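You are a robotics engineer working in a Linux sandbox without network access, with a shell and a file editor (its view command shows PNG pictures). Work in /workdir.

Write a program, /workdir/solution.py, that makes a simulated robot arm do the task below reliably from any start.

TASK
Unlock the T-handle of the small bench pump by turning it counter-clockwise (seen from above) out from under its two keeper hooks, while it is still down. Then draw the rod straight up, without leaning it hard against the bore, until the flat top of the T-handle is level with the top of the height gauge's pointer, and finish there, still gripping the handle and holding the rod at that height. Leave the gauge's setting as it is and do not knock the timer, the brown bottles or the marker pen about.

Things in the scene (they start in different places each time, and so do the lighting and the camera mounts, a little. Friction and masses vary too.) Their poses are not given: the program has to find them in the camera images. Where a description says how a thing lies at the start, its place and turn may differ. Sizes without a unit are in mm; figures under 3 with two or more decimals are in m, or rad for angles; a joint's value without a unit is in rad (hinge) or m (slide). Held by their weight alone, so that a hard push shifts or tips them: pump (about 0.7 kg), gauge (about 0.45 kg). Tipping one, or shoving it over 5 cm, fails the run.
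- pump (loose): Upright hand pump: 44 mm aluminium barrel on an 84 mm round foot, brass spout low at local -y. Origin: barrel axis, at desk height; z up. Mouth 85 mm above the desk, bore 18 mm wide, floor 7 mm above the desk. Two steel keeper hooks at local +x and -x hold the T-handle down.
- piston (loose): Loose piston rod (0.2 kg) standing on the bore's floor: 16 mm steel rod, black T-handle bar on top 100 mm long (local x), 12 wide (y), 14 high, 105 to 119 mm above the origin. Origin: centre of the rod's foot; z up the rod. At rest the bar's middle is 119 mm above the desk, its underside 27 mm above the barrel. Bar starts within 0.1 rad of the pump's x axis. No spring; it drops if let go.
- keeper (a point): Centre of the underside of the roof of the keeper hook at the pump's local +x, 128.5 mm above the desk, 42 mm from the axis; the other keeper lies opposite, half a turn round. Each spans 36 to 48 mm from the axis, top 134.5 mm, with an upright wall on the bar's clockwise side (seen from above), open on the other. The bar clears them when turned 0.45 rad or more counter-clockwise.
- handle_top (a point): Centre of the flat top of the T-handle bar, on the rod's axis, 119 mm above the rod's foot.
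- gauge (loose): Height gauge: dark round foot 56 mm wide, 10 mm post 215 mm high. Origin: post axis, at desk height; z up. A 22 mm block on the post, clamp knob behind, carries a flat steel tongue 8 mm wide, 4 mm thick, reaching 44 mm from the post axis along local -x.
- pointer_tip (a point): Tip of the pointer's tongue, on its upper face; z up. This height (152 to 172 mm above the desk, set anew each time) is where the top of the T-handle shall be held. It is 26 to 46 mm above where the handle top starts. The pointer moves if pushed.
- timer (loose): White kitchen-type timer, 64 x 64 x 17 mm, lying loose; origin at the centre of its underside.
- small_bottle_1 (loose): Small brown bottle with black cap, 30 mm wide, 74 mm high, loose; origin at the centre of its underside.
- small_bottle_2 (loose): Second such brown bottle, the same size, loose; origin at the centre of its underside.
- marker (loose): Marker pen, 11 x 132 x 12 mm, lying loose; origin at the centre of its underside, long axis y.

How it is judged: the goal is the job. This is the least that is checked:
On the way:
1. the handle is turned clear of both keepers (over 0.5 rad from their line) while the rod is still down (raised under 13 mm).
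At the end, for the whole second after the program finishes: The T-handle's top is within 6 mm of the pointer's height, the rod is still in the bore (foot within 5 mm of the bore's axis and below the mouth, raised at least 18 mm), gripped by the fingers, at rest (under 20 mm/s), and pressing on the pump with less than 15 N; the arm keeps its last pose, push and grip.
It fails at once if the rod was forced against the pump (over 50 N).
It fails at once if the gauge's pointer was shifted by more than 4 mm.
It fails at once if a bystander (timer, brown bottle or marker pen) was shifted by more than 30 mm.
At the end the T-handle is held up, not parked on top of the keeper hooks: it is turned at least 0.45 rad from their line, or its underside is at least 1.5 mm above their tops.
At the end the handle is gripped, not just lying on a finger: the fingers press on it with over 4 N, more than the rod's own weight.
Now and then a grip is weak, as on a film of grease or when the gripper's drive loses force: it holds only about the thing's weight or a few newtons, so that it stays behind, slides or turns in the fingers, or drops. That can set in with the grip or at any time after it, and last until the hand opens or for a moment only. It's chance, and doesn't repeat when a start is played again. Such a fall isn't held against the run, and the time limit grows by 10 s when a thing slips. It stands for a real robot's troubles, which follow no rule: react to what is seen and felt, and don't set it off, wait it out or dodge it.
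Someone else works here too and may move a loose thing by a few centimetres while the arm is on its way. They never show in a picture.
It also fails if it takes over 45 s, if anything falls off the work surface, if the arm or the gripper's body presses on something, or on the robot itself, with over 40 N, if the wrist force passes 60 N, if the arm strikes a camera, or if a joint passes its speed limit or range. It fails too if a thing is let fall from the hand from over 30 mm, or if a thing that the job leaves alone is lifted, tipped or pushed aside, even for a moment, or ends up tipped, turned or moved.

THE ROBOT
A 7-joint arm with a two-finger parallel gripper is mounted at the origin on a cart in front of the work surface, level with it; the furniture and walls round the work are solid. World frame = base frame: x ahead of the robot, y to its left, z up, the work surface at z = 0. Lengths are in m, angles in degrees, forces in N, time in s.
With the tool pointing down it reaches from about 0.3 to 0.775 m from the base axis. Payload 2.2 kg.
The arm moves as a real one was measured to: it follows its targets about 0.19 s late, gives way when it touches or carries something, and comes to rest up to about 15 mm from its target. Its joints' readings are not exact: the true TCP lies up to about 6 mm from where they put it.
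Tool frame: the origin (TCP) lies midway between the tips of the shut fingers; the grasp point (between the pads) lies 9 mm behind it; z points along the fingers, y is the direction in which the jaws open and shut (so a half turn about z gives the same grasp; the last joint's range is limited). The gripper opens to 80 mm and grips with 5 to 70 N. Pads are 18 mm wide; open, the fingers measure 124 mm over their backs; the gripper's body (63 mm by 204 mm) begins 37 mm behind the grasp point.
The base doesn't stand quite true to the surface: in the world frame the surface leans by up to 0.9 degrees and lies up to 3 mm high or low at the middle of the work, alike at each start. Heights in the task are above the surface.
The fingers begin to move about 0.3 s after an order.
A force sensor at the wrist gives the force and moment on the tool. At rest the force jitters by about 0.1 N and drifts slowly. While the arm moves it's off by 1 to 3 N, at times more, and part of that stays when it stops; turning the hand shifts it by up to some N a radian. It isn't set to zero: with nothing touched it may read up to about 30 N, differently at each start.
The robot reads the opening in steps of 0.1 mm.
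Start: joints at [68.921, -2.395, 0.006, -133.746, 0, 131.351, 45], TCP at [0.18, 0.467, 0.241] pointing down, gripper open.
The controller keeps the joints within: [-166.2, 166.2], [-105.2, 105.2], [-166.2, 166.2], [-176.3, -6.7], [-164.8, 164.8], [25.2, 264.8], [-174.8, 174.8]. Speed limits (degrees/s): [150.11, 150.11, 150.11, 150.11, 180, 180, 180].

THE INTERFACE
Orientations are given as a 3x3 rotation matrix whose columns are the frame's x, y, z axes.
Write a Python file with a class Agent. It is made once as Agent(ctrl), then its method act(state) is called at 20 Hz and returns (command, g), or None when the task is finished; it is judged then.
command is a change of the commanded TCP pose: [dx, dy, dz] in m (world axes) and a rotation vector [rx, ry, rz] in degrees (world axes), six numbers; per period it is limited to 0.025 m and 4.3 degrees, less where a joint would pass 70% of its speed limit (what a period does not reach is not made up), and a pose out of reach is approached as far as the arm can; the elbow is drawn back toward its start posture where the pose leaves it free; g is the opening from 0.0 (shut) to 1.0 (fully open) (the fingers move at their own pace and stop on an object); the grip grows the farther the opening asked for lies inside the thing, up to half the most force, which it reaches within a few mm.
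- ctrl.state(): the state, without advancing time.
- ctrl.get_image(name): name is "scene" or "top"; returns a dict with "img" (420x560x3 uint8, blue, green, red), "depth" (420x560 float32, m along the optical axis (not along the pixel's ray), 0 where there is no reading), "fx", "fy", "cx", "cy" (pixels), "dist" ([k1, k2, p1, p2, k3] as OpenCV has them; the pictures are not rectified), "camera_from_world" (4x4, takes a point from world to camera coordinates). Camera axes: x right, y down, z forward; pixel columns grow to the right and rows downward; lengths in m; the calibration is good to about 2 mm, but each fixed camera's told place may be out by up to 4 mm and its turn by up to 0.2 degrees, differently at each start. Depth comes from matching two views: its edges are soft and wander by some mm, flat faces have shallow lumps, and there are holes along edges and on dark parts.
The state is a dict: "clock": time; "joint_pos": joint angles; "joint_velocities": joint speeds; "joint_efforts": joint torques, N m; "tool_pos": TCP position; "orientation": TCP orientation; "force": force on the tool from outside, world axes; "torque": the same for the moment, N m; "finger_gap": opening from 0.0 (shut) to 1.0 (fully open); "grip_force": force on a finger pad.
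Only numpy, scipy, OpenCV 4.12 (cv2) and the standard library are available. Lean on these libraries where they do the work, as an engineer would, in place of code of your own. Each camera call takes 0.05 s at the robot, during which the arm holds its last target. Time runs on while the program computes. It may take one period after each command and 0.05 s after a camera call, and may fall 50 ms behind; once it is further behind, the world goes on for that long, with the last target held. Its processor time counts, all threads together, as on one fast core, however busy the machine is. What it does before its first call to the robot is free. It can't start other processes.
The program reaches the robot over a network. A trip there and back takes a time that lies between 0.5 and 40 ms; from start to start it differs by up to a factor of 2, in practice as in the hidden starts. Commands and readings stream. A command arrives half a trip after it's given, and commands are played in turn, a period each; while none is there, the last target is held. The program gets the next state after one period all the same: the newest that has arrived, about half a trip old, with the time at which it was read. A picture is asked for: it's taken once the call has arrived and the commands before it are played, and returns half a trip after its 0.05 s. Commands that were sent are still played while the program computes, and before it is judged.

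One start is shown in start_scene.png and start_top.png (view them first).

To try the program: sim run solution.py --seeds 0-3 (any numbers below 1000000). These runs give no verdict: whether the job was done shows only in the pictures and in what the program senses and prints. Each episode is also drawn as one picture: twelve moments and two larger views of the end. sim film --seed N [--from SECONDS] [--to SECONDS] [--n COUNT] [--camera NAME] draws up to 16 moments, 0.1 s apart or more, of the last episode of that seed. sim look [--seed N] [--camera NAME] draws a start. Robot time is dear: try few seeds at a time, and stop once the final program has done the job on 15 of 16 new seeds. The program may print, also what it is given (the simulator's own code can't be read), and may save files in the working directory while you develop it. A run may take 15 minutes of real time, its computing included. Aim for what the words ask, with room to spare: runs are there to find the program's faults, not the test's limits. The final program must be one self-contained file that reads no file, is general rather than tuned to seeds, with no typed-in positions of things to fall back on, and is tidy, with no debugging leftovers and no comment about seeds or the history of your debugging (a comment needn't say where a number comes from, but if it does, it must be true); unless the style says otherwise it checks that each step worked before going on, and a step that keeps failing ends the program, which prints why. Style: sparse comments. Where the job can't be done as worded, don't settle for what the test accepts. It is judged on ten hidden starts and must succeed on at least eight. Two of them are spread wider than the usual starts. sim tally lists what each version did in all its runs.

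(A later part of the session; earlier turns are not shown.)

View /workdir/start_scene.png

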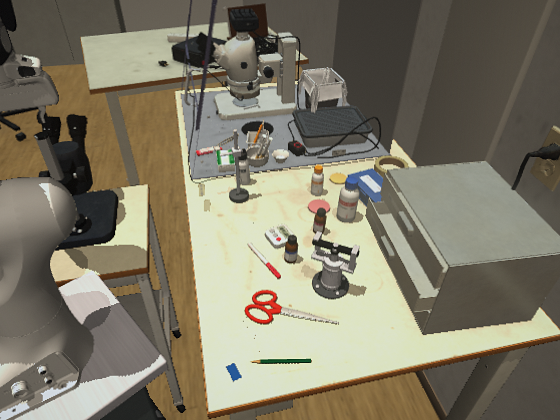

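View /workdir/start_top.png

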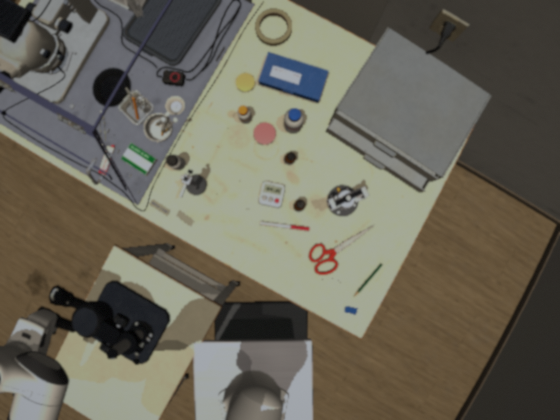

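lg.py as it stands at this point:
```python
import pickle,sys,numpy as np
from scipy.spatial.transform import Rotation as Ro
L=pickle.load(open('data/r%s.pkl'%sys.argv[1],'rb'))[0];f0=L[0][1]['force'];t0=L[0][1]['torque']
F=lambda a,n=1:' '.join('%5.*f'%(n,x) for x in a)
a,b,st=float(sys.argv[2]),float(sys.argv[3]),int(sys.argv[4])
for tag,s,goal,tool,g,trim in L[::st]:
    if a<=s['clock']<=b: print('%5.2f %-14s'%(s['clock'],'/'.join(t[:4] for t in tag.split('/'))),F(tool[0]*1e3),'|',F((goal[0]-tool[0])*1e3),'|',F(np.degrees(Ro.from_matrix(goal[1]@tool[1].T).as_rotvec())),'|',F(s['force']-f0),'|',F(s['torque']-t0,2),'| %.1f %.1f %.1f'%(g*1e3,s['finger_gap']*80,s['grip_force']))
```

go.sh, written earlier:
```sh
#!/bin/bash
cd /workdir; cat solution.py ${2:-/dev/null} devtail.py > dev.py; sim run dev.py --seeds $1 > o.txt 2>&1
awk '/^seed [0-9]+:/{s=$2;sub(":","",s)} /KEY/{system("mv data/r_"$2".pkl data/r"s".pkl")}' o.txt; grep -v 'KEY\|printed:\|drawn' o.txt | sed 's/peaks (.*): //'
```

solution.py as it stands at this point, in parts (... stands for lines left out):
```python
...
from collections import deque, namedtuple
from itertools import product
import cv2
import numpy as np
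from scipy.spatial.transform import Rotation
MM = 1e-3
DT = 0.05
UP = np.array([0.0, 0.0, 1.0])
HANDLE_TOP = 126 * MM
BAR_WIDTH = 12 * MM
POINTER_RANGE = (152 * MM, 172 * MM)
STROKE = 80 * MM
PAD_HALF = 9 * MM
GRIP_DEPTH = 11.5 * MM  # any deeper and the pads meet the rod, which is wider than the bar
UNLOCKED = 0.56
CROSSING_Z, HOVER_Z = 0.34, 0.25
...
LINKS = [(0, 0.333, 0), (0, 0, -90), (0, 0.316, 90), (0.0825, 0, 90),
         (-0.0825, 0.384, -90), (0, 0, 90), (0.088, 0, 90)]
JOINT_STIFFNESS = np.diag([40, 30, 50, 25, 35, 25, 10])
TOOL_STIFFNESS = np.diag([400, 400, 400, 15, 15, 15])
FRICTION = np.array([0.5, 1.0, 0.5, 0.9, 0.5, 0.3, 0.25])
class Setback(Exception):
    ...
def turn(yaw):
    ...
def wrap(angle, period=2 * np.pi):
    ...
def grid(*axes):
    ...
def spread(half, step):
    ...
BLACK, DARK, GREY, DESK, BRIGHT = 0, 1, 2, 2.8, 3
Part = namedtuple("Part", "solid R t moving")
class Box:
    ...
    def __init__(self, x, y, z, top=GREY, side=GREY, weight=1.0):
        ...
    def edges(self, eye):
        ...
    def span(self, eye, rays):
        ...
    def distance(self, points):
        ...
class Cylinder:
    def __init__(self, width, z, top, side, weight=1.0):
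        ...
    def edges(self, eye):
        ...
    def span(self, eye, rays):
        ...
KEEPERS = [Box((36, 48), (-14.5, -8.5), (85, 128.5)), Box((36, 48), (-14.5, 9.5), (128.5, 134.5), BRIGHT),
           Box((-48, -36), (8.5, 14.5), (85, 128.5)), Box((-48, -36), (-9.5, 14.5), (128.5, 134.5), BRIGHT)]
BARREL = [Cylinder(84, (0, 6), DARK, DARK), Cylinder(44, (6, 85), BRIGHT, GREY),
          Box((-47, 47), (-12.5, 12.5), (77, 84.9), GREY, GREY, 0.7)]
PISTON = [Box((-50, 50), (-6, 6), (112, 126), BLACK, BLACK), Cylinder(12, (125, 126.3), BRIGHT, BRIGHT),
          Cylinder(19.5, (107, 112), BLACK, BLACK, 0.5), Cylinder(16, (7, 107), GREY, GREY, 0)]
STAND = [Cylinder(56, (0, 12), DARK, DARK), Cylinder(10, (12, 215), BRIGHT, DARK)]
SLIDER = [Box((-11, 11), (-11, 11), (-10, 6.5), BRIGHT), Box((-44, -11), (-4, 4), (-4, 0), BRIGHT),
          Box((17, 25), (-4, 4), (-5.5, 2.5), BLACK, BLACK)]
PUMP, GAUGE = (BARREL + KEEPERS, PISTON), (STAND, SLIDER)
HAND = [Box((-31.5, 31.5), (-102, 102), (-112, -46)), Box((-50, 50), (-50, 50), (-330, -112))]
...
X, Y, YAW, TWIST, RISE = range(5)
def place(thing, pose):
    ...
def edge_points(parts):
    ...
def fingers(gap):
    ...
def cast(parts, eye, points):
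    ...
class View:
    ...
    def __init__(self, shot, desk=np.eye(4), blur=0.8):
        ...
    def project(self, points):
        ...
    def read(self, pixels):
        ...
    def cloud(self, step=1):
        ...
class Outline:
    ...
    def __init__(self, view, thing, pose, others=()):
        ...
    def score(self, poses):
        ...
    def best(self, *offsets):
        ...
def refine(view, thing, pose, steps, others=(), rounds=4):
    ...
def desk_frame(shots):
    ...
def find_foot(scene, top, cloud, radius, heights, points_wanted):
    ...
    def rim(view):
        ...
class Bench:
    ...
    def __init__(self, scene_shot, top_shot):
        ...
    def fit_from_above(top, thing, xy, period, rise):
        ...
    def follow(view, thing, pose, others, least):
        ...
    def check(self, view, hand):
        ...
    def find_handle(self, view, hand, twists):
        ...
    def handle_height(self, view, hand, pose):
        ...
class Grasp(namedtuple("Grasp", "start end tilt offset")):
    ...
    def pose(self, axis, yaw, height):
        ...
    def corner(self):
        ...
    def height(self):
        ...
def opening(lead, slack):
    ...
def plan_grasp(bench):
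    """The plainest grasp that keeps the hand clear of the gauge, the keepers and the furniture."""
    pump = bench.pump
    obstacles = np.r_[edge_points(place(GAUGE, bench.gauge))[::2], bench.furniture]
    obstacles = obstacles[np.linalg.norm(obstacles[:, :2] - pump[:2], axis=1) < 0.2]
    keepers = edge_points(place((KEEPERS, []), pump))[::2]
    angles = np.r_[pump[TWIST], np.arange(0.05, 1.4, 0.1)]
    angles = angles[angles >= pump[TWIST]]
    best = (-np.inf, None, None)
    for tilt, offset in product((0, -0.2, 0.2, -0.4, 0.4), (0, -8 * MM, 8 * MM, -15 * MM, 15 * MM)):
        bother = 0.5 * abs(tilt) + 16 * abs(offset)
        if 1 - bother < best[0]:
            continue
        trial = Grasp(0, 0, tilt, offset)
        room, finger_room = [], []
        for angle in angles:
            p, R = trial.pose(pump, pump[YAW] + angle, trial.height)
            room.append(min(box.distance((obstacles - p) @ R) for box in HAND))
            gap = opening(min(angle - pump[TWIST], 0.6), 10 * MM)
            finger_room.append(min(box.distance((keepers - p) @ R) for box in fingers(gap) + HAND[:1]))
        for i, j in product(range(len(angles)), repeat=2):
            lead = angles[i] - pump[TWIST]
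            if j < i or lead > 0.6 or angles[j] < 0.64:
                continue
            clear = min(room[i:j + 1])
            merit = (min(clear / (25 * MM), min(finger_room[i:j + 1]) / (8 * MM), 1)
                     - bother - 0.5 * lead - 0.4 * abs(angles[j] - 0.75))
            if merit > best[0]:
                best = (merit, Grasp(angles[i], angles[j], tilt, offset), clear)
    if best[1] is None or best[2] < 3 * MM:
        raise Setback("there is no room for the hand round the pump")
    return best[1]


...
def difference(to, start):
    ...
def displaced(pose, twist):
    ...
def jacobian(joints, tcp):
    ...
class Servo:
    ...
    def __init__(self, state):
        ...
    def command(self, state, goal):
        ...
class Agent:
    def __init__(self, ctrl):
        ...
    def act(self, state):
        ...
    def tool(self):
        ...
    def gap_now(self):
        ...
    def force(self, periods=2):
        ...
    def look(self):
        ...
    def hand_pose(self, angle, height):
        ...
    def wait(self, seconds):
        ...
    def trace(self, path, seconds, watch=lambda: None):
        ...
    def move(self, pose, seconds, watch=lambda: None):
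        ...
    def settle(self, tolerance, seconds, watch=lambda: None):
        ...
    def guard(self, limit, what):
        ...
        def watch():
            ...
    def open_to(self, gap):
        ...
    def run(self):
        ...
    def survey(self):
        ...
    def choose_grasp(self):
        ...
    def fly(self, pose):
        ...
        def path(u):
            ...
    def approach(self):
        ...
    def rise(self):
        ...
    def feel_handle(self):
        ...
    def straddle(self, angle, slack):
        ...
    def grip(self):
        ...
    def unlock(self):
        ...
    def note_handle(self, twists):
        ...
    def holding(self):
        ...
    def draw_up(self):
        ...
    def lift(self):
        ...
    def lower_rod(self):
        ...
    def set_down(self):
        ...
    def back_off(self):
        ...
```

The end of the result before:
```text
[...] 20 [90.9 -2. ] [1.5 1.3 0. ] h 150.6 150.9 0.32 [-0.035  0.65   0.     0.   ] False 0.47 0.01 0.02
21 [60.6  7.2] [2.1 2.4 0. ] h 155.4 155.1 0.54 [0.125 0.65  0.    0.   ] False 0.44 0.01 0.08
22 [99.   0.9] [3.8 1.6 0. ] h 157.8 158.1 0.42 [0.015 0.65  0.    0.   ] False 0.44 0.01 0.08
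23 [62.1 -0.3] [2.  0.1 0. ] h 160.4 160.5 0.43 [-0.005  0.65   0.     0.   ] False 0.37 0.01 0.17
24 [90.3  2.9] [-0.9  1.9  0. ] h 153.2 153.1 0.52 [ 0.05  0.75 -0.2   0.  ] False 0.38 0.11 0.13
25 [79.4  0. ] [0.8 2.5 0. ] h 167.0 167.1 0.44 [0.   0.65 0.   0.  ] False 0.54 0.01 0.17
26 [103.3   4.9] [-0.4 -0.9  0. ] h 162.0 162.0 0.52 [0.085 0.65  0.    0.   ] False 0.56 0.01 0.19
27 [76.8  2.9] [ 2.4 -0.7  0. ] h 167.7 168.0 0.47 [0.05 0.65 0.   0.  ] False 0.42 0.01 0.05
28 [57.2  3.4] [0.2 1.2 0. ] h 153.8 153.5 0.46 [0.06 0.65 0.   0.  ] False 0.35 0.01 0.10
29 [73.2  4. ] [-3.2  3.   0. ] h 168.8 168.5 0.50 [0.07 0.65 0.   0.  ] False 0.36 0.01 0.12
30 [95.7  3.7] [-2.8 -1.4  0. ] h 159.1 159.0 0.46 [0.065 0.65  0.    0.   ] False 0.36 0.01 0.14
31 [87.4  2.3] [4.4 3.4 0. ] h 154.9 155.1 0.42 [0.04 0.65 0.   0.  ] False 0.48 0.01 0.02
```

```bash
cd /workdir; python3 - <<'E'
s=open('solution.py').read()
s=s.replace("""        room, finger_room = [], []
""","""        room, entering, turning = [], [], []
""").replace("""            gap = opening(min(angle - pump[TWIST], 0.6), 10 * MM)
            finger_room.append(min(box.distance((keepers - p) @ R) for box in fingers(gap) + HAND[:1]))
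""","""            for rooms, gap in ((entering, opening(angle - pump[TWIST], 10 * MM)), (turning, opening(0, 6 * MM))):
                rooms.append(min(box.distance((keepers - p) @ R) for box in fingers(gap) + HAND[:1]))
""").replace("min(finger_room[i:j + 1]) / (8 * MM)","min(entering[i], *turning[i:j + 1]) / (8 * MM)")
open('solution.py','w').write(s)
E
./go.sh 3,5; python3 lg.py 3 0 45 3
```

```text
seed 3: ran (31.72 s, 0.99 s of it while the program computed)
  {'wrist_N': 3.99, 'joint_speed': 0.24}
    1.1 pump 527.9 -223.4 94.0 0.3 0.0 | gauge 549.1 -7.6 336.9 0.0 163.4 | shift [ 0.6 -1.2  0. ] grasp [0.005 0.65  0.    0.   ]
    11.6 grip give -2.3 dz 1.2 gap 14.2 F 35.0
    13.6 handle 527.4 -223.4 94.6 43.0 0.0
    Backing off: the bar is not between the pads
    16.5 handle 527.4 -223.4 95.2 40.1 0.0
    16.5 pump 527.4 -223.4 95.2 40.1 0.0 | gauge 549.1 -7.6 336.9 0.0 163.4 | shift [ 3.4 -1.   1.2] grasp [0.7 0.7 0.  0. ]
    26.1 grip give 0.0 dz 1.1 gap 14.4 F 35.0
    26.1 height -1.5 rise 0.0
    29.4 height 1.0 rise 36.8
    30.2 height -0.25 rise 36.7
seed 5: ran (28.15 s, 0.4 s of it while the program computed)
  {'wrist_N': 6.02, 'joint_speed': 0.27}
    1.1 pump 452.1 -103.9 74.7 -0.9 0.0 | gauge 470.0 136.9 329.9 0.0 170.2 | shift [-0.1  0.6  0. ] grasp [-0.015  0.65   0.     0.   ]
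    11.5 grip give 2.3 dz 0.6 gap 14.5 F 33.5
    13.6 handle 452.1 -103.1 74.1 49.3 0.0
    15.0 grip give 0.0 dz 0.6 gap 14.5 F 33.8
    15.0 height -2.25 rise 0.0
    18.0 height -9.5 rise 43.7
    The grip is not holding; setting the rod down to grip it again.
    20.2 handle 448.6 -102.6 74.7 36.7 0.0
    22.8 grip give -0.9 dz 0.6 gap 14.2 F 35.0
    22.8 height -0.25 rise 0.0
    25.8 height 2.0 rise 43.9
    26.7 height 2.25 rise 43.8
2 run
 0.00 surv           182.7 466.8 243.7 |   0.0   0.0   0.0 |   0.0   0.0   0.0 |   0.0   0.0   0.0 |  0.00  0.00  0.00 | 80.0 80.0 0.0
 0.55 move/trac      182.7 466.8 243.7 |   0.0   0.0  11.4 |   0.0   0.0  -0.0 |   0.4   0.1   0.1 |  0.00 -0.00  0.01 | 0.0 80.0 0.0
 0.70 move/trac      183.4 468.5 246.3 |  -0.7  -1.7  35.3 |  -0.2   0.1   0.0 |   0.1  -0.0  -0.7 |  0.01 -0.00 -0.00 | 0.0 80.0 0.0
 0.85 move/trac      184.2 470.2 260.5 |  -1.5  -3.4  51.5 |  -0.1   0.0   0.0 |   0.0   1.7  -1.8 | -0.01  0.01  0.00 | 0.0 74.6 0.0
 1.00 move/trac      185.0 471.3 289.2 |  -2.2  -4.5  45.5 |  -0.1   0.0   0.0 |  -0.1   0.6  -0.8 | -0.01 -0.01  0.00 | 0.0 60.3 0.0
 1.15 appr/fly/trac  185.2 471.1 321.2 |  -1.7  -4.9  18.8 |  -0.4   0.1  -0.2 |  -0.4   0.4   0.4 | -0.00  0.00  0.01 | 0.0 45.4 0.0
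 1.30 appr/fly/trac  185.1 470.1 341.4 |   9.8 -12.0  -1.4 |  -0.8   0.3  -2.8 |  -0.4  -0.3   1.1 |  0.00  0.03  0.01 | 0.0 30.5 0.0
 1.45 appr/fly/trac  189.2 466.5 344.2 |  28.3 -25.8  -4.2 |  -0.9   0.4  -7.2 |  -0.1   0.1   0.5 |  0.01  0.11  0.00 | 0.0 15.6 0.0
 1.60 appr/fly/trac  205.0 455.0 340.6 |  43.0 -40.7  -0.6 |  -0.6   0.1 -11.4 |  -1.5  -0.2   1.4 |  0.05  0.09  0.01 | 0.0 2.0 0.0
 1.75 appr/fly/trac  233.5 434.4 338.7 |  49.6 -55.2   1.2 |  -0.4   0.0 -14.9 |   0.4  -0.4   0.8 |  0.07  0.04  0.02 | 0.0 0.4 0.0
 1.90 appr/fly/trac  269.3 404.1 338.7 |  50.5 -67.5   1.0 |  -0.3   0.0 -17.9 |   0.2  -0.8  -2.0 |  0.04 -0.01  0.01 | 0.0 0.4 0.0
 2.05 appr/fly/trac  307.3 364.7 339.0 |  48.6 -76.6   0.0 |  -0.4   0.1 -20.1 |  -1.6   0.6  -0.0 |  0.04 -0.03  0.02 | 0.0 0.4 0.0
 2.20 appr/fly/trac  344.6 317.8 339.0 |  46.2 -82.9  -1.5 |  -0.4   0.1 -21.8 |   0.6   0.3  -0.3 |  0.02 -0.03  0.02 | 0.0 0.4 0.0
 2.35 appr/fly/trac  378.5 266.5 338.4 |  45.1 -88.4  -4.1 |  -0.5   0.1 -23.3 |   1.3   0.8  -0.0 | -0.03 -0.05  0.03 | 0.0 0.4 0.0
 2.50 appr/fly/trac  407.6 213.7 336.9 |  46.3 -95.6  -7.8 |  -0.5  -0.0 -24.6 |  -0.1  -2.2  -0.3 | -0.02 -0.04  0.03 | 0.0 0.4 0.0
 2.65 appr/fly/trac  432.4 159.8 335.1 |  48.0 -104.1 -13.9 |  -0.7  -0.0 -25.5 |   2.1   0.5  -2.1 | -0.01 -0.04  0.04 | 0.0 0.4 0.0
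 2.80 appr/fly/trac  454.1 104.7 329.7 |  47.8 -112.4 -19.5 |  -1.0   0.2 -25.6 |   0.1  -1.8  -1.0 | -0.05 -0.00  0.04 | 0.0 0.4 0.0
 2.95 appr/fly/trac  476.9  47.9 321.6 |  40.1 -117.4 -24.8 |  -0.7   0.2 -24.6 |  -0.9  -1.5  -1.0 |  0.01 -0.01  0.06 | 0.0 0.4 0.0
 3.10 appr/fly/trac  498.4 -15.1 311.2 |  27.3 -111.0 -29.2 |   0.2   0.0 -22.1 |  -3.0  -1.0  -0.7 | -0.03 -0.07  0.06 | 0.0 0.4 0.0
 3.25 appr/fly/trac  513.3 -81.0 296.9 |  15.7 -92.2 -29.2 |  -0.1  -0.1 -17.6 |   0.8  -2.0  -0.9 | -0.03 -0.05  0.05 | 0.0 0.4 0.0
 3.40 appr/fly/trac  521.1 -146.1 279.8 |   8.1 -60.8 -23.4 |  -0.2  -0.2 -12.0 |  -1.0  -3.0  -0.9 | -0.17 -0.08  0.05 | 0.0 0.4 0.0
 3.55 appr/fly/trac  523.0 -193.2 263.7 |   5.6 -30.3 -13.3 |  -0.1  -0.5  -7.0 |  -1.5  -0.8  -0.0 | -0.17 -0.03  0.04 | 0.0 0.4 0.0
 3.70 appr/sett      523.6 -220.4 252.3 |   4.9  -4.2  -2.3 |   0.1  -0.9  -2.6 |  -0.1  -2.1  -0.6 | -0.15 -0.04  0.05 | 0.0 0.4 0.0
 4.03 appr/move/trac 527.4 -228.9 247.1 |   1.1   4.4  -1.0 |   0.3  -1.0  -0.5 |  -0.4  -1.6  -0.1 | -0.04 -0.04  0.06 | 0.0 0.4 0.0
 4.17 appr/move/trac 530.1 -225.8 246.9 |  -1.6   1.2 -10.9 |   0.3  -0.6  -0.5 |  -0.1  -0.9  -0.0 | -0.02 -0.07  0.07 | 0.0 0.4 0.0
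 4.33 appr/move/trac 530.0 -224.0 242.4 |  -1.5  -0.6 -21.1 |   0.2  -0.3  -0.5 |  -0.5  -1.2  -0.1 |  0.00 -0.03  0.05 | 0.0 0.4 0.0
 4.47 appr/move/trac 528.6 -224.7 231.6 |  -0.1   0.1 -27.6 |   0.1  -0.2  -0.2 |  -0.8  -0.6   0.8 | -0.03 -0.01  0.05 | 0.0 0.4 0.0
 4.62 appr/move/trac 528.1 -224.9 215.5 |   0.4   0.3 -29.4 |   0.1  -0.2  -0.0 |  -1.4  -0.8   0.3 | -0.04 -0.02  0.07 | 0.0 0.4 0.0
 4.78 appr/move/trac 528.0 -224.5 197.0 |   0.5  -0.1 -27.5 |   0.1  -0.2  -0.0 |  -1.1  -1.1  -0.5 | -0.02 -0.03  0.06 | 0.0 0.4 0.0
 4.92 appr/move/trac 527.9 -224.2 178.8 |   0.6  -0.4 -22.7 |   0.1  -0.3  -0.0 |  -0.1  -0.9  -1.3 | -0.02 -0.02  0.06 | 0.0 0.4 0.0
 5.08 appr/move/trac 527.7 -224.2 162.8 |   0.8  -0.3 -15.1 |   0.1  -0.3  -0.0 |   0.4  -1.9  -0.3 | -0.03 -0.03  0.07 | 0.0 0.4 0.0
 5.22 appr/sett      527.6 -224.4 150.8 |   0.9  -0.1  -4.8 |   0.1  -0.4  -0.0 |  -0.7  -2.2  -0.4 | -0.03 -0.04  0.07 | 0.0 0.4 0.0
 5.57 feel/wait      527.9 -224.6 143.3 |   0.6   0.1   2.7 |  -0.1  -0.3   0.1 |  -0.5  -1.1  -0.0 | -0.04 -0.03  0.07 | 0.0 0.4 0.0
 5.72 feel           528.3 -224.8 143.6 |   0.2   0.3   1.7 |  -0.1  -0.2   0.1 |  -0.8  -1.0   0.2 | -0.05 -0.02  0.05 | 0.0 0.4 0.0
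 5.87 feel           529.6 -223.4 145.4 |  -1.1  -1.2  -2.2 |  -0.1   0.0  -0.1 |  -0.5  -0.7  -0.1 | -0.03 -0.02  0.07 | 0.0 0.4 0.0
 6.02 feel           529.9 -222.5 145.2 |  -1.4  -2.1  -4.1 |  -0.3   0.1  -0.2 |  -0.6  -0.8  -0.5 | -0.02 -0.01  0.07 | 0.0 0.4 0.0
 6.17 feel           528.9 -223.8 143.6 |  -0.4  -0.7  -4.6 |  -0.3   0.0  -0.1 |  -0.7  -1.2   0.0 | -0.05 -0.01  0.08 | 0.0 0.4 0.0
 6.32 feel           528.6 -224.2 141.3 |  -0.1  -0.3  -4.4 |  -0.1  -0.0  -0.1 |  -0.9  -1.1  -0.2 | -0.04 -0.01  0.06 | 0.0 0.4 0.0
 6.47 feel           529.1 -222.9 138.7 |  -0.6  -1.7  -3.9 |  -0.2   0.0  -0.1 |  -0.5  -1.0  -0.2 | -0.03 -0.03  0.06 | 0.0 0.4 0.0
 6.62 feel           528.8 -223.7 136.3 |  -0.3  -0.9  -3.6 |  -0.3   0.0  -0.1 |  -0.4  -0.8   0.2 | -0.04 -0.02  0.06 | 0.0 0.4 0.0
 6.77 feel           528.4 -224.5 134.3 |   0.1  -0.0  -3.7 |  -0.0  -0.1  -0.0 |  -0.4  -0.8  -0.0 | -0.05 -0.01  0.06 | 0.0 0.4 0.0
 6.92 feel           529.1 -223.4 132.2 |  -0.6  -1.1  -3.7 |  -0.1   0.0  -0.1 |  -0.1  -0.9  -0.2 | -0.01 -0.03  0.05 | 0.0 0.4 0.0
 7.07 feel           528.5 -224.5 129.9 |  -0.0  -0.1  -3.5 |  -0.3   0.1   0.1 |  -0.6  -1.5   0.2 | -0.02 -0.02  0.06 | 0.0 0.4 0.0
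 7.22 feel           528.0 -225.4 128.0 |   0.5   0.8  -3.7 |  -0.0  -0.1   0.0 |  -0.5  -1.5  -0.5 | -0.05 -0.02  0.07 | 0.0 0.4 0.0
 7.37 feel           529.3 -223.9 127.2 |  -0.8  -0.6   4.0 |   0.0   0.1  -0.0 |  -2.1  -1.7   3.4 | -0.23  0.32  0.05 | 0.0 0.4 1.6
 7.52 feel           529.2 -225.7 127.6 |  -0.7   1.1   3.6 |  -0.1   0.3   0.1 |  -0.1  -1.3  -0.8 | -0.07 -0.04  0.06 | 0.0 0.4 0.0
 7.67 unlo/stra/open 529.9 -226.0 129.9 |  -1.4   1.5   1.3 |   0.3   0.4  -0.0 |  -0.8  -1.3   0.1 | -0.04 -0.03  0.07 | 32.0 0.4 0.0
 7.82 unlo/stra/open 531.0 -224.4 130.9 |  -2.5  -0.2   0.3 |   0.3   0.5  -0.1 |  -0.5  -1.1   0.1 |  0.00 -0.02  0.07 | 32.0 0.4 0.0
 7.97 unlo/stra/open 530.7 -224.9 130.7 |  -2.2   0.4   0.5 |   0.1   0.5   0.0 |  -0.6  -0.9   0.0 | -0.02 -0.02  0.06 | 32.0 5.9 0.0
 8.12 unlo/stra/open 529.8 -226.8 130.7 |  -1.3   2.3   0.5 |   0.2   0.5   0.1 |  -0.7  -1.7  -0.2 | -0.06  0.01  0.06 | 32.0 20.2 0.0
 8.27 unlo/stra/move/trac 530.5 -225.3 130.6 |  -2.0   0.7   0.3 |   0.3   0.4  -0.0 |  -0.8  -1.0  -0.0 | -0.00 -0.02  0.06 | 32.0 31.1 0.0
 8.42 unlo/stra/move/trac 531.0 -223.9 130.5 |  -2.5  -0.6  -3.3 |   0.1   0.5  -0.1 |  -0.6  -1.1  -0.4 |  0.01 -0.03  0.05 | 32.0 32.0 0.0
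 8.57 unlo/stra/move/trac 529.5 -225.9 129.7 |  -1.0   1.3  -8.2 |   0.0   0.4   0.1 |  -0.4  -1.4  -0.2 | -0.07 -0.02  0.05 | 32.0 32.0 0.0
 8.72 unlo/stra/move/trac 527.5 -225.2 125.9 |   1.0   0.6  -9.0 |  -0.0  -0.1   0.0 |  -1.2  -1.1  -0.5 | -0.06  0.01  0.07 | 32.0 32.0 0.0
 8.87 unlo/stra/sett 526.6 -222.2 120.3 |   1.9  -2.4  -4.6 |  -0.3  -0.5  -0.1 |  -1.1  -1.0  -0.7 | -0.00 -0.03  0.06 | 32.0 32.0 0.0
 9.02 unlo/stra/sett 525.9 -223.2 116.0 |   2.6  -1.4  -0.4 |  -0.5  -0.7   0.0 |  -0.3  -1.4  -0.6 | -0.07 -0.03  0.06 | 32.0 32.0 0.0
 9.17 unlo/stra/sett 526.2 -224.5 114.8 |   2.3  -0.0   0.9 |  -0.2  -0.6   0.0 |  -0.5  -1.0  -0.1 | -0.04 -0.04  0.06 | 32.0 32.0 0.0
 9.32 unlo/stra/sett 527.6 -224.4 115.2 |   0.9  -0.2   0.5 |  -0.0  -0.3   0.0 |  -0.8  -1.4  -0.2 | -0.02 -0.03  0.07 | 32.0 32.0 0.0
 9.47 unlo/stra/wait 528.2 -224.3 115.3 |   0.3  -0.3   0.4 |  -0.1  -0.1   0.0 |  -0.8  -1.1  -0.1 | -0.01 -0.04  0.06 | 32.0 32.0 0.0
 9.62 unlo/grip/grip 528.1 -225.0 115.4 |   0.4   0.5   0.3 |  -0.1  -0.1   0.0 |  -0.7  -1.1  -0.1 | -0.01 -0.02  0.08 | 31.3 32.0 0.0
 9.77 unlo/grip/grip 528.2 -225.1 115.4 |   0.3   0.6   0.3 |   0.1  -0.1   0.0 |  -0.5  -1.1   0.2 | -0.03 -0.02  0.05 | 29.2 32.0 0.0
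 9.92 unlo/grip/grip 528.6 -224.4 115.4 |  -0.1  -0.2   0.3 |  -0.0  -0.1  -0.0 |  -0.5  -1.0  -0.1 | -0.01 -0.03  0.07 | 27.1 32.0 0.0
10.07 unlo/grip/grip 528.5 -224.8 115.4 |   0.0   0.3   0.3 |  -0.1  -0.0   0.0 |  -0.6  -1.0  -0.2 | -0.06 -0.01  0.05 | 25.0 30.4 0.0
10.22 unlo/grip/grip 528.4 -225.0 115.4 |   0.1   0.5   0.2 |   0.0  -0.1   0.0 |  -0.7  -1.2  -0.1 | -0.02 -0.01  0.06 | 22.9 28.2 0.0
10.37 unlo/grip/grip 528.5 -224.8 115.5 |  -0.0   0.2   0.2 |   0.0  -0.1  -0.0 |  -1.1  -0.9  -0.4 | -0.03 -0.01  0.06 | 20.8 26.2 0.0
10.52 unlo/grip/grip 528.6 -224.5 115.5 |  -0.1  -0.1   0.2 |  -0.1  -0.0   0.0 |  -0.9  -1.2  -0.1 | -0.03 -0.03  0.07 | 18.7 24.0 0.0
10.67 unlo/grip/grip 528.7 -224.8 115.6 |  -0.2   0.2   0.1 |  -0.1   0.0   0.0 |   0.1  -1.1  -0.5 |  0.01 -0.19  0.06 | 16.6 22.0 0.4
10.82 unlo/grip/grip 529.3 -224.2 115.6 |   0.6  -0.3   0.1 |   0.0   0.1  -0.0 |   0.6  -0.9  -0.7 | -0.04 -0.26  0.06 | 16.0 19.9 0.6
10.97 unlo/grip/grip 530.3 -223.9 116.0 |   0.5  -0.5  -0.3 |   0.0   0.1  -0.1 |  -0.4  -1.0  -0.4 | -0.01 -0.07  0.06 | 14.9 17.7 0.1
11.12 unlo/grip/grip 531.4 -224.4 116.2 |  -0.7   0.1  -0.5 |   0.1   0.2  -0.1 |  -0.2  -1.0  -0.3 | -0.02 -0.05  0.07 | 12.8 16.4 0.0
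11.27 unlo/grip/grip 531.7 -224.7 116.1 |  -1.0   0.3  -0.4 |   0.1   0.2  -0.1 |  -0.5  -1.1  -0.3 |  0.01 -0.07  0.07 | 10.7 15.8 0.8
11.42 unlo/grip/grip/wait 531.8 -224.7 116.1 |  -1.0   0.3  -0.4 |   0.1   0.2  -0.1 |  -0.5  -1.2  -0.1 | -0.01 -0.03  0.07 | 0.0 14.4 28.5
11.57 unlo/trac      531.8 -224.6 116.1 |  -1.0   0.2  -0.4 |   0.1   0.2   0.1 |  -0.9  -1.0   0.0 | -0.01 -0.02  0.05 | 0.0 14.2 35.0
11.72 unlo/trac      531.8 -224.5 116.1 |  -1.1   0.2  -0.4 |   0.1   0.2   1.9 |  -0.7  -0.8   0.1 | -0.03 -0.02  0.05 | 0.0 14.2 35.0
11.87 unlo/trac      531.8 -224.5 116.0 |  -1.1   0.1  -0.3 |   0.1   0.2   4.8 |  -0.3  -1.0   0.8 | -0.03 -0.01  0.05 | 0.0 14.2 35.0
12.02 unlo/trac      531.8 -224.4 116.0 |  -1.1   0.0  -0.3 |   0.1   0.2   7.2 |  -0.6  -1.2   1.1 | -0.00  0.02  0.05 | 0.0 14.2 35.0
12.17 unlo/trac      531.8 -224.5 116.0 |  -1.0   0.1  -0.3 |   0.1   0.2   8.9 |  -0.7  -1.2   1.3 | -0.01  0.05  0.06 | 0.0 14.2 35.0
12.32 unlo/trac      531.7 -224.6 116.0 |  -1.0   0.2  -0.3 |   0.1   0.2   9.7 |  -1.0  -0.8   1.2 |  0.00  0.09  0.06 | 0.0 14.2 35.0
12.47 unlo/trac      531.7 -224.8 116.1 |  -0.9   0.4  -0.4 |   0.1   0.2   9.8 |  -1.1  -1.3   0.3 | -0.03  0.10  0.06 | 0.0 14.2 35.0
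12.62 unlo/trac      531.6 -225.0 116.1 |  -0.9   0.6  -0.4 |   0.1   0.2   9.0 |  -0.2  -1.2  -0.7 | -0.03  0.06  0.05 | 0.0 14.2 35.0
12.77 unlo/trac      531.5 -225.1 116.1 |  -0.8   0.7  -0.4 |   0.1   0.2   7.3 |  -0.5  -1.4  -0.8 | -0.04  0.06  0.06 | 0.0 14.2 35.0
12.92 unlo/trac      531.4 -225.2 116.1 |  -0.7   0.8  -0.5 |   0.1   0.2   4.9 |   0.4  -0.8  -1.4 | -0.04  0.06  0.07 | 0.0 14.2 35.0
13.07 unlo/sett      531.4 -225.3 116.1 |  -0.6   0.9  -0.5 |   0.1   0.2   2.1 |  -0.6  -1.0  -1.5 | -0.04  0.07  0.08 | 0.0 14.2 35.0
13.22 unlo/open      531.3 -225.3 116.1 |  -0.6   0.9  -0.5 |   0.1   0.2   0.9 |  -0.8  -1.4  -1.3 | -0.06  0.08  0.07 | 24.0 14.2 35.0
13.37 unlo/open      531.3 -225.3 116.1 |  -0.6   0.9  -0.5 |   0.1   0.2   0.4 |  -0.6  -1.2  -1.4 | -0.06  0.08  0.05 | 24.0 14.2 35.0
13.52 unlo/open      531.3 -225.3 116.1 |  -0.6   0.9  -0.5 |   0.1   0.2   0.2 |  -0.4  -1.2  -0.7 |  0.00  0.03  0.05 | 24.0 15.9 0.2
13.72 draw/wait      531.3 -225.3 116.1 |  -0.6   0.9  -0.5 |   0.1   0.2   0.1 |  -0.4  -0.8  -0.3 |  0.00 -0.00  0.06 | 24.0 23.8 0.0
13.88 draw/grip/grip 531.3 -225.3 116.1 |  -0.6   0.9  -0.5 |   0.1   0.2   0.1 |  -0.4  -1.1  -0.4 |  0.01 -0.01  0.05 | 23.3 24.0 0.0
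14.03 draw/grip/grip 531.3 -225.3 116.1 |  -0.6   0.9  -0.5 |   0.1   0.2   0.1 |  -0.4  -1.2  -0.1 |  0.00 -0.00  0.06 | 21.2 24.0 0.0
14.18 draw/grip/grip 531.3 -225.3 116.1 |  -0.6   0.9  -0.5 |   0.1   0.2   0.1 |  -0.1  -1.1  -0.2 | -0.01 -0.01  0.06 | 19.1 24.0 0.0
14.32 draw/grip/grip 531.3 -225.3 116.1 |  -0.6   0.9  -0.5 |   0.1   0.2   0.1 |  -0.3  -1.0  -0.2 | -0.00  0.00  0.05 | 17.0 22.3 0.0
14.47 draw/grip/grip 531.3 -225.3 116.1 |  -0.6   0.9  -0.5 |   0.1   0.2   0.1 |  -0.1  -1.2  -0.2 | -0.01 -0.01  0.08 | 14.9 20.3 0.0
14.62 draw/grip/grip 531.4 -225.2 116.1 |  -0.6   0.8  -0.5 |   0.1   0.2   0.0 |  -0.2  -1.1  -0.2 | -0.00 -0.00  0.06 | 12.8 18.1 0.0
14.78 draw/grip/grip 531.5 -224.9 116.1 |  -0.8   0.5  -0.5 |   0.1   0.2   0.0 |  -0.1  -0.8  -0.2 |  0.01 -0.03  0.05 | 10.7 16.1 0.1
14.93 draw/grip/grip/wait 531.6 -224.7 116.1 |  -0.8   0.3  -0.5 |   0.1   0.2  -0.0 |  -0.4  -1.1  -0.2 | -0.01 -0.02  0.06 | 0.0 14.4 28.0
15.07 back/open      531.5 -225.0 116.1 |  -0.7   0.6   0.0 |   0.1   0.2  -0.0 |  -0.3  -1.3   0.0 |  0.02 -0.03  0.06 | 28.0 14.7 15.7
15.22 back/open      531.4 -225.1 116.1 |  -0.7   0.7   0.0 |   0.2   0.2  -0.0 |  -0.4  -1.0   0.3 |  0.01 -0.01  0.05 | 28.0 14.8 13.4
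15.38 back/open      531.5 -225.0 116.1 |  -0.7   0.6   0.0 |   0.2   0.2  -0.0 |  -0.1  -0.9   0.3 |  0.02 -0.03  0.04 | 28.0 14.8 13.4
15.53 back/open      531.4 -225.2 116.1 |  -0.6   0.8   0.0 |   0.2   0.2  -0.1 |  -0.2  -1.0  -0.4 | -0.01 -0.01  0.06 | 28.0 24.7 0.0
15.68 back/rise/move/trac 531.2 -225.5 116.1 |  -0.5   1.1  10.0 |   0.2   0.2  -0.1 |  -0.2  -1.0  -0.3 |  0.00 -0.00  0.06 | 28.0 27.9 0.0
15.82 back/rise/move/trac 531.1 -225.0 117.3 |  -0.4   0.6  33.5 |   0.1   0.1  -0.1 |  -0.1  -1.3  -1.3 |  0.01 -0.02  0.06 | 28.0 28.0 0.0
15.97 back/rise/move/trac 530.0 -225.1 128.7 |   0.8   0.7  54.4 |   0.0  -0.1  -0.2 |   0.4  -2.0  -1.9 | -0.01 -0.01  0.07 | 28.0 28.0 0.0
16.12 back/rise/move/trac 531.0 -226.2 156.1 |  -0.3   1.8  59.2 |   0.0  -0.4  -0.2 |  -0.8  -1.5  -1.7 | -0.02 -0.01  0.05 | 28.0 28.0 0.0
16.27 back/rise/move/trac 532.9 -227.4 192.3 |  -2.2   3.0  47.8 |   0.1  -0.4  -0.1 |   0.7  -1.6   0.3 | -0.02 -0.03  0.06 | 28.0 28.0 0.0
16.43 back/rise/move/trac 532.6 -227.4 225.8 |  -1.9   3.0  24.2 |   0.2  -0.3  -0.1 |  -1.9  -1.6   0.4 | -0.01 -0.02  0.06 | 28.0 28.0 0.0
16.99 appr/fly/trac  530.7 -225.5 253.9 |   0.0   1.1  -3.9 |   0.5   0.1   0.0 |  -0.3  -1.2  -0.3 | -0.00 -0.01  0.05 | 0.0 28.0 0.0
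17.14 appr/fly/trac  530.2 -225.4 253.3 |   0.5   1.0  -3.3 |   0.4  -0.0   1.0 |  -0.0  -0.6  -0.4 | -0.01 -0.03  0.05 | 0.0 28.0 0.0
17.29 appr/fly/trac  528.2 -224.9 249.3 |   2.6   0.6   1.0 |   0.2  -0.4   1.8 |  -0.0  -1.2  -0.7 |  0.01  0.02  0.05 | 0.0 26.4 0.0
17.44 appr/fly/trac  528.0 -225.0 246.9 |   2.7   0.6   4.0 |   0.0  -0.6   1.8 |  -0.5  -1.1  -0.4 | -0.02 -0.03  0.06 | 0.0 13.2 0.0
17.59 appr/move/trac 528.4 -225.1 247.4 |   2.3   0.7   3.4 |   0.0  -0.5   0.9 |  -0.1  -0.8  -0.4 | -0.01 -0.02  0.05 | 0.0 1.2 0.0
17.94 appr/move/trac 529.3 -225.1 248.9 |   1.5   0.7  -4.4 |   0.1  -0.4  -0.1 |  -0.1  -1.0  -0.2 | -0.02 -0.02  0.05 | 0.0 0.4 0.0
18.09 appr/move/trac 528.8 -224.1 247.7 |   2.0  -0.3 -15.1 |   0.0  -0.5  -0.1 |  -0.4  -0.9   0.5 | -0.02 -0.04  0.05 | 0.0 0.4 0.0
18.24 appr/move/trac 527.6 -223.2 240.7 |   3.2  -1.2 -23.9 |  -0.1  -0.7  -0.1 |   0.7  -0.8   0.2 | -0.00 -0.03  0.05 | 0.0 0.4 0.0
18.39 appr/move/trac 527.0 -223.4 227.3 |   3.7  -1.0 -28.1 |  -0.1  -0.7  -0.1 |  -0.8  -1.5   0.5 | -0.02 -0.02  0.05 | 0.0 0.4 0.0
18.54 appr/move/trac 526.8 -223.2 209.8 |   3.9  -1.2 -28.3 |  -0.1  -0.7  -0.1 |   0.3  -0.6   0.3 | -0.02 -0.03  0.06 | 0.0 0.4 0.0
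18.69 appr/move/trac 527.0 -222.3 191.2 |   3.8  -2.1 -25.5 |  -0.2  -0.7  -0.2 |  -0.9  -0.6  -0.7 | -0.00 -0.04  0.05 | 0.0 0.4 0.0
18.84 appr/move/trac 526.9 -221.9 173.7 |   3.8  -2.5 -19.9 |  -0.2  -0.7  -0.2 |  -1.0  -1.0  -0.3 | -0.02 -0.02  0.05 | 0.0 0.4 0.0
18.99 appr/move/trac 526.6 -222.4 159.0 |   4.2  -2.0 -11.4 |  -0.3  -0.7  -0.2 |  -0.1  -0.8  -0.4 | -0.02 -0.04  0.05 | 0.0 0.4 0.0
19.14 appr/sett      526.3 -222.5 148.7 |   4.5  -1.9  -1.5 |  -0.4  -0.9  -0.1 |  -0.2  -1.1  -1.5 | -0.01 -0.01  0.05 | 0.0 0.4 0.0
19.29 appr/sett      527.1 -222.3 144.6 |   3.6  -2.1   2.6 |  -0.5  -1.1  -0.2 |  -0.1  -1.3  -0.5 | -0.01 -0.05  0.05 | 0.0 0.4 0.0
19.44 appr/sett      528.8 -223.0 145.1 |   1.9  -1.4   2.1 |  -0.3  -0.7  -0.2 |  -0.4  -1.2  -0.0 | -0.02 -0.04  0.06 | 0.0 0.4 0.0
19.66 feel/wait      529.8 -224.1 147.1 |   1.0  -0.3   0.1 |  -0.1  -0.3  -0.1 |  -0.2  -1.1  -0.1 | -0.02 -0.02  0.06 | 0.0 0.4 0.0
19.81 feel           529.8 -224.0 147.5 |   1.0  -0.4  -1.0 |  -0.1  -0.2  -0.1 |  -0.0  -1.2  -0.1 | -0.02  0.00  0.05 | 0.0 0.4 0.0
19.96 feel           529.8 -223.8 147.3 |   0.9  -0.6  -2.9 |  -0.1  -0.2  -0.1 |  -0.3  -1.2   0.1 | -0.00 -0.02  0.04 | 0.0 0.4 0.0
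20.11 feel           529.5 -223.8 146.1 |   1.2  -0.6  -3.8 |  -0.1  -0.3  -0.1 |  -0.5  -1.2  -0.4 | -0.00  0.00  0.07 | 0.0 0.4 0.0
20.26 feel           529.7 -224.0 144.2 |   1.0  -0.4  -4.0 |  -0.1  -0.3  -0.1 |  -0.4  -1.3  -0.2 | -0.03 -0.01  0.06 | 0.0 0.4 0.0
20.41 feel           530.1 -224.2 141.9 |   0.6  -0.2  -3.8 |  -0.0  -0.2  -0.1 |  -0.4  -1.1  -0.2 | -0.02 -0.01  0.05 | 0.0 0.4 0.0
20.56 feel           530.5 -224.2 139.6 |   0.2  -0.2  -3.7 |  -0.0  -0.1  -0.1 |   0.0  -0.9  -0.2 | -0.01 -0.02  0.06 | 0.0 0.4 0.0
20.71 feel           530.4 -224.2 137.4 |   0.3  -0.2  -3.5 |   0.0  -0.1  -0.1 |  -0.4  -1.5  -0.3 | -0.00 -0.00  0.05 | 0.0 0.4 0.0
20.86 feel           530.2 -224.3 135.3 |   0.6  -0.1  -3.5 |  -0.0  -0.1  -0.1 |  -0.2  -1.4  -0.3 | -0.00  0.00  0.05 | 0.0 0.4 0.0
21.01 feel           530.1 -224.2 133.1 |   0.6  -0.2  -3.5 |  -0.0  -0.1  -0.1 |  -0.2  -0.9  -0.2 | -0.01 -0.02  0.05 | 0.0 0.4 0.0
21.16 feel           530.3 -224.2 131.1 |   0.4  -0.2  -3.5 |  -0.0  -0.1  -0.1 |  -0.0  -1.0  -0.1 | -0.00 -0.01  0.04 | 0.0 0.4 0.0
21.31 feel           530.6 -224.3 129.0 |   0.2  -0.1  -3.5 |  -0.0  -0.1  -0.1 |  -0.2  -1.1  -0.1 | -0.01  0.00  0.05 | 0.0 0.4 0.0
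21.46 feel           530.8 -224.6 127.1 |  -0.1   0.2   4.0 |   0.0  -0.0  -0.1 |  -0.0  -1.0   4.4 | -0.03 -0.00  0.05 | 0.0 0.4 2.4
21.61 feel           531.2 -224.9 127.5 |  -0.4   0.5   3.6 |   0.1   0.1  -0.1 |  -0.2  -1.2  -0.3 | -0.02 -0.05  0.05 | 0.0 0.4 0.0
21.76 unlo/stra/open 531.9 -225.2 129.7 |  -1.2   0.8   1.4 |   0.2   0.3  -0.1 |   0.1  -0.9   0.1 | -0.00 -0.01  0.07 | 32.0 0.4 0.0
21.91 unlo/stra/open 532.3 -225.3 130.9 |  -1.6   0.9   0.2 |   0.2   0.4  -0.1 |   0.0  -0.8  -0.2 | -0.01  0.00  0.05 | 32.0 0.4 0.0
22.06 unlo/stra/open 532.4 -225.2 130.9 |  -1.7   0.8   0.2 |   0.2   0.4  -0.1 |  -0.3  -1.0  -0.3 | -0.01  0.00  0.06 | 32.0 5.9 0.0
22.21 unlo/stra/open 532.4 -225.2 130.9 |  -1.7   0.8   0.2 |   0.2   0.4  -0.1 |   0.0  -1.1  -0.2 | -0.00  0.02  0.06 | 32.0 20.2 0.0
22.36 unlo/stra/move/trac 532.4 -225.2 130.9 |  -1.7   0.8  -0.1 |   0.2   0.4  -0.1 |  -0.4  -0.9  -0.0 | -0.00  0.00  0.06 | 32.0 31.1 0.0
22.51 unlo/stra/move/trac 532.4 -225.2 130.9 |  -1.7   0.8  -3.8 |   0.2   0.4  -0.1 |  -0.3  -0.9  -0.0 |  0.00 -0.00  0.05 | 32.0 32.0 0.0
22.66 unlo/stra/move/trac 532.1 -225.1 130.1 |  -1.4   0.7  -8.7 |   0.2   0.3  -0.1 |   0.0  -0.9   0.4 | -0.01  0.00  0.06 | 32.0 32.0 0.0
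22.81 unlo/stra/move/trac 530.6 -224.3 125.8 |   0.2  -0.1  -9.0 |   0.0  -0.1  -0.1 |  -0.2  -1.1  -0.1 | -0.01 -0.02  0.06 | 32.0 32.0 0.0
22.96 unlo/stra/sett 529.2 -223.6 120.1 |   1.5  -0.8  -4.5 |  -0.1  -0.4  -0.1 |  -0.1  -1.2   0.6 | -0.02 -0.03  0.04 | 32.0 32.0 0.0
23.11 unlo/stra/sett 528.6 -223.5 115.7 |   2.1  -0.9  -0.1 |  -0.2  -0.5  -0.1 |  -0.5  -0.9  -0.4 | -0.01 -0.02  0.05 | 32.0 32.0 0.0
23.26 unlo/stra/sett 528.6 -223.6 114.3 |   2.1  -0.8   1.3 |  -0.2  -0.5  -0.1 |  -0.2  -0.9  -0.2 | -0.01 -0.03  0.06 | 32.0 32.0 0.0
23.41 unlo/stra/sett 529.3 -223.9 114.6 |   1.5  -0.5   1.0 |  -0.1  -0.4  -0.1 |  -0.1  -1.2  -0.3 | -0.01 -0.04  0.05 | 32.0 32.0 0.0
23.56 unlo/stra/sett 529.7 -224.1 114.8 |   1.0  -0.3   0.8 |  -0.1  -0.2  -0.1 |  -0.2  -0.6  -0.1 | -0.01 -0.01  0.05 | 32.0 32.0 0.0
23.71 unlo/stra/sett 530.0 -224.2 114.9 |   0.8  -0.2   0.7 |  -0.1  -0.2  -0.1 |  -0.2  -1.1  -0.3 | -0.01 -0.02  0.05 | 32.0 32.0 0.0
23.86 unlo/stra/sett 530.1 -224.2 115.0 |   0.6  -0.2   0.6 |  -0.0  -0.1  -0.1 |   0.0  -0.6  -0.4 |  0.00 -0.03  0.05 | 32.0 32.0 0.0
24.01 unlo/stra/wait 530.2 -224.3 115.0 |   0.5  -0.1   0.6 |  -0.0  -0.1  -0.1 |  -0.1  -0.8  -0.0 | -0.01 -0.02  0.06 | 32.0 32.0 0.0
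24.16 draw/wait      530.3 -224.3 115.0 |   0.5  -0.1   0.6 |  -0.0  -0.1  -0.1 |  -0.1  -1.1  -0.4 | -0.02 -0.01  0.05 | 32.0 32.0 0.0
24.31 draw/wait      530.3 -224.3 115.0 |   0.5  -0.1   0.6 |  -0.0  -0.1  -0.1 |  -0.2  -1.1  -0.3 | -0.01 -0.02  0.06 | 32.0 32.0 0.0
24.46 draw/grip/grip 530.3 -224.3 115.0 |   0.5  -0.1   0.6 |  -0.0  -0.1  -0.1 |  -0.3  -0.7  -0.1 | -0.02 -0.01  0.04 | 29.9 32.0 0.0
24.61 draw/grip/grip 530.3 -224.3 115.0 |   0.5  -0.1   0.6 |  -0.0  -0.1  -0.1 |  -0.3  -0.8  -0.2 |  0.00 -0.02  0.05 | 27.8 32.0 0.0
24.76 draw/grip/grip 530.3 -224.3 115.0 |   0.5  -0.1   0.6 |  -0.0  -0.1  -0.1 |  -0.4  -1.1  -0.1 |  0.00 -0.01  0.04 | 25.7 31.0 0.0
24.91 draw/grip/grip 530.3 -224.3 115.1 |   0.5  -0.1   0.6 |  -0.0  -0.1  -0.1 |  -0.0  -0.9  -0.2 | -0.01 -0.01  0.05 | 23.6 29.0 0.0
25.06 draw/grip/grip 530.3 -224.3 115.1 |   0.4  -0.1   0.5 |  -0.0  -0.1  -0.1 |  -0.2  -0.7  -0.2 | -0.01 -0.02  0.06 | 21.5 26.8 0.0
25.21 draw/grip/grip 530.3 -224.3 115.1 |   0.4  -0.1   0.5 |  -0.0  -0.1  -0.1 |  -0.3  -1.2  -0.0 | -0.01 -0.02  0.05 | 19.4 24.8 0.0
25.36 draw/grip/grip 530.3 -224.3 115.1 |   0.4  -0.1   0.5 |  -0.0  -0.1  -0.1 |   0.1  -0.9  -0.2 | -0.00 -0.01  0.05 | 17.3 22.6 0.0
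25.51 draw/grip/grip 530.3 -224.3 115.1 |   0.4  -0.1   0.5 |  -0.0  -0.1  -0.1 |  -0.2  -1.0   0.1 | -0.02 -0.02  0.06 | 15.2 20.5 0.0
25.66 draw/grip/grip 530.4 -224.3 115.2 |   0.4  -0.1   0.4 |  -0.0  -0.1  -0.1 |  -0.1  -0.7  -0.0 |  0.00 -0.01  0.05 | 13.1 18.5 0.0
25.81 draw/grip/grip 530.4 -224.3 115.2 |   0.4  -0.1   0.4 |  -0.0  -0.1  -0.1 |  -0.1  -0.7  -0.1 |  0.01 -0.03  0.06 | 11.0 16.3 0.0
25.96 draw/grip/grip/wait 530.5 -224.2 115.2 |   0.3  -0.2   0.4 |  -0.0  -0.1  -0.1 |  -0.4  -1.2  -0.5 | -0.02 -0.01  0.07 | 0.0 14.6 25.1
26.11 draw/lift/move/trac 530.5 -224.2 115.2 |   0.3  -0.2   0.5 |  -0.0  -0.1  -0.1 |  -0.2  -1.0  -0.3 | -0.02 -0.01  0.04 | 0.0 14.4 35.0
26.32 draw/lift/move/trac 530.5 -224.2 115.2 |   0.3  -0.2   2.0 |  -0.0  -0.1  -0.1 |   0.1  -1.0  -0.8 | -0.01 -0.02  0.06 | 0.0 14.4 35.0
26.47 draw/lift/move/trac 530.5 -224.3 115.3 |   0.3  -0.1   4.8 |  -0.0  -0.1  -0.1 |  -0.2  -0.7  -2.0 |  0.01 -0.01  0.05 | 0.0 14.4 35.0
26.62 draw/lift/move/trac 530.8 -224.4 116.3 |  -0.1   0.0   7.8 |   0.0   0.0  -0.0 |  -0.0  -1.0  -2.1 | -0.01  0.02  0.06 | 0.0 14.4 35.0
26.77 draw/lift/move/trac 531.7 -225.0 118.9 |  -0.9   0.6  10.0 |   0.1   0.3  -0.0 |  -1.0  -0.7  -2.6 |  0.05  0.24  0.05 | 0.0 14.4 35.0
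26.92 draw/lift/move/trac 532.7 -225.4 122.3 |  -2.0   1.0  11.7 |   0.2   0.6  -0.0 |  -1.1  -0.6  -2.8 |  0.06  0.29  0.06 | 0.0 14.4 35.0
27.07 draw/lift/move/trac 532.8 -225.5 127.0 |  -2.1   1.1  12.2 |   0.2   0.6   0.0 |  -1.2  -1.4  -2.8 | -0.01  0.29  0.05 | 0.0 14.4 35.0
27.22 draw/lift/move/trac 532.8 -225.5 132.7 |  -2.1   1.1  11.3 |   0.3   0.6   0.0 |  -1.1  -1.1  -2.7 | -0.03  0.24  0.06 | 0.0 14.4 35.0
27.37 draw/lift/move/trac 532.9 -225.7 138.2 |  -2.2   1.3   9.8 |   0.3   0.6   0.1 |  -0.8  -1.1  -1.8 | -0.04  0.24  0.04 | 0.0 14.4 35.0
27.52 draw/lift/move/trac 532.9 -225.7 143.2 |  -2.2   1.3   7.8 |   0.3   0.6   0.1 |  -1.0  -1.0  -3.1 | -0.03  0.19  0.06 | 0.0 14.4 35.0
27.67 draw/lift/move/trac 532.8 -225.6 147.5 |  -2.1   1.2   5.0 |   0.2   0.5   0.1 |  -0.7  -1.7  -2.0 | -0.06  0.15  0.06 | 0.0 14.4 35.0
27.82 draw/lift/sett 532.6 -225.6 150.7 |  -1.9   1.2   1.9 |   0.2   0.5   0.1 |  -0.5  -1.5  -1.7 | -0.05  0.15  0.05 | 0.0 14.4 35.0
27.97 draw/lift/sett 532.5 -225.5 152.3 |  -1.7   1.1   0.3 |   0.2   0.5   0.1 |   0.0  -1.5  -1.9 | -0.04  0.08  0.06 | 0.0 14.4 35.0
28.12 draw/lift/sett 532.2 -225.4 152.5 |  -1.4   1.0   0.0 |   0.2   0.4   0.1 |  -0.5  -1.4  -2.1 | -0.04  0.08  0.06 | 0.0 14.4 35.0
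28.27 draw/lift/sett 531.9 -225.3 152.4 |  -1.1   0.9   0.2 |   0.2   0.4   0.1 |  -0.5  -1.4  -1.9 | -0.03  0.05  0.05 | 0.0 14.4 35.0
28.42 draw/lift/sett 531.6 -225.1 152.3 |  -0.9   0.7   0.3 |   0.1   0.3   0.1 |  -0.1  -1.0  -2.0 | -0.01  0.02  0.05 | 0.0 14.4 35.0
28.57 draw/lift/sett 531.5 -225.0 152.2 |  -0.7   0.6   0.4 |   0.1   0.2   0.1 |  -0.1  -1.0  -2.3 | -0.00 -0.01  0.05 | 0.0 14.4 35.0
28.72 draw/lift/sett 531.3 -224.8 152.1 |  -0.6   0.4   0.5 |   0.1   0.2   0.1 |  -0.2  -1.0  -2.3 | -0.00  0.01  0.07 | 0.0 14.4 35.0
28.87 draw/lift/sett 531.1 -224.8 152.0 |  -0.4   0.4   0.5 |   0.1   0.1   0.1 |  -0.1  -0.9  -2.2 | -0.02 -0.01  0.05 | 0.0 14.4 35.0
29.02 draw/lift/sett 531.0 -224.7 152.0 |  -0.3   0.3   0.6 |   0.1   0.1   0.1 |   0.0  -1.0  -2.2 | -0.02 -0.00  0.05 | 0.0 14.4 35.0
29.17 draw/lift/sett 530.9 -224.7 152.0 |  -0.2   0.3   0.6 |   0.1   0.1   0.1 |   0.1  -1.1  -2.2 | -0.03 -0.02  0.05 | 0.0 14.4 35.0
29.32 draw/lift/wait 530.8 -224.6 152.0 |  -0.1   0.2   0.6 |   0.1   0.1   0.1 |  -0.1  -0.9  -2.0 | -0.01 -0.01  0.04 | 0.0 14.4 35.0
29.53 draw/lift/wait 530.8 -224.6 152.0 |  -0.0   0.2   0.6 |   0.0   0.0   0.1 |  -0.1  -1.1  -2.0 | -0.03 -0.03  0.05 | 0.0 14.4 35.0
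29.68 draw/lift/wait 530.7 -224.5 152.0 |   0.0   0.2   0.6 |   0.0   0.0   0.1 |   0.1  -1.0  -2.0 | -0.02 -0.02  0.05 | 0.0 14.4 35.0
29.83 draw/lift/wait 530.7 -224.5 151.9 |   0.0   0.1   0.6 |   0.0   0.0   0.1 |   0.1  -1.0  -2.1 | -0.03 -0.03  0.05 | 0.0 14.4 35.0
29.98 draw/lift/wait 530.7 -224.5 151.9 |   0.1   0.1   0.6 |   0.0   0.0   0.1 |   0.1  -1.2  -2.1 | -0.03 -0.04  0.06 | 0.0 14.4 35.0
30.13 draw/lift/wait 530.7 -224.5 151.9 |   0.1   0.1   0.6 |   0.0   0.0   0.1 |   0.1  -1.1  -2.2 | -0.02 -0.04  0.05 | 0.0 14.4 35.0
```

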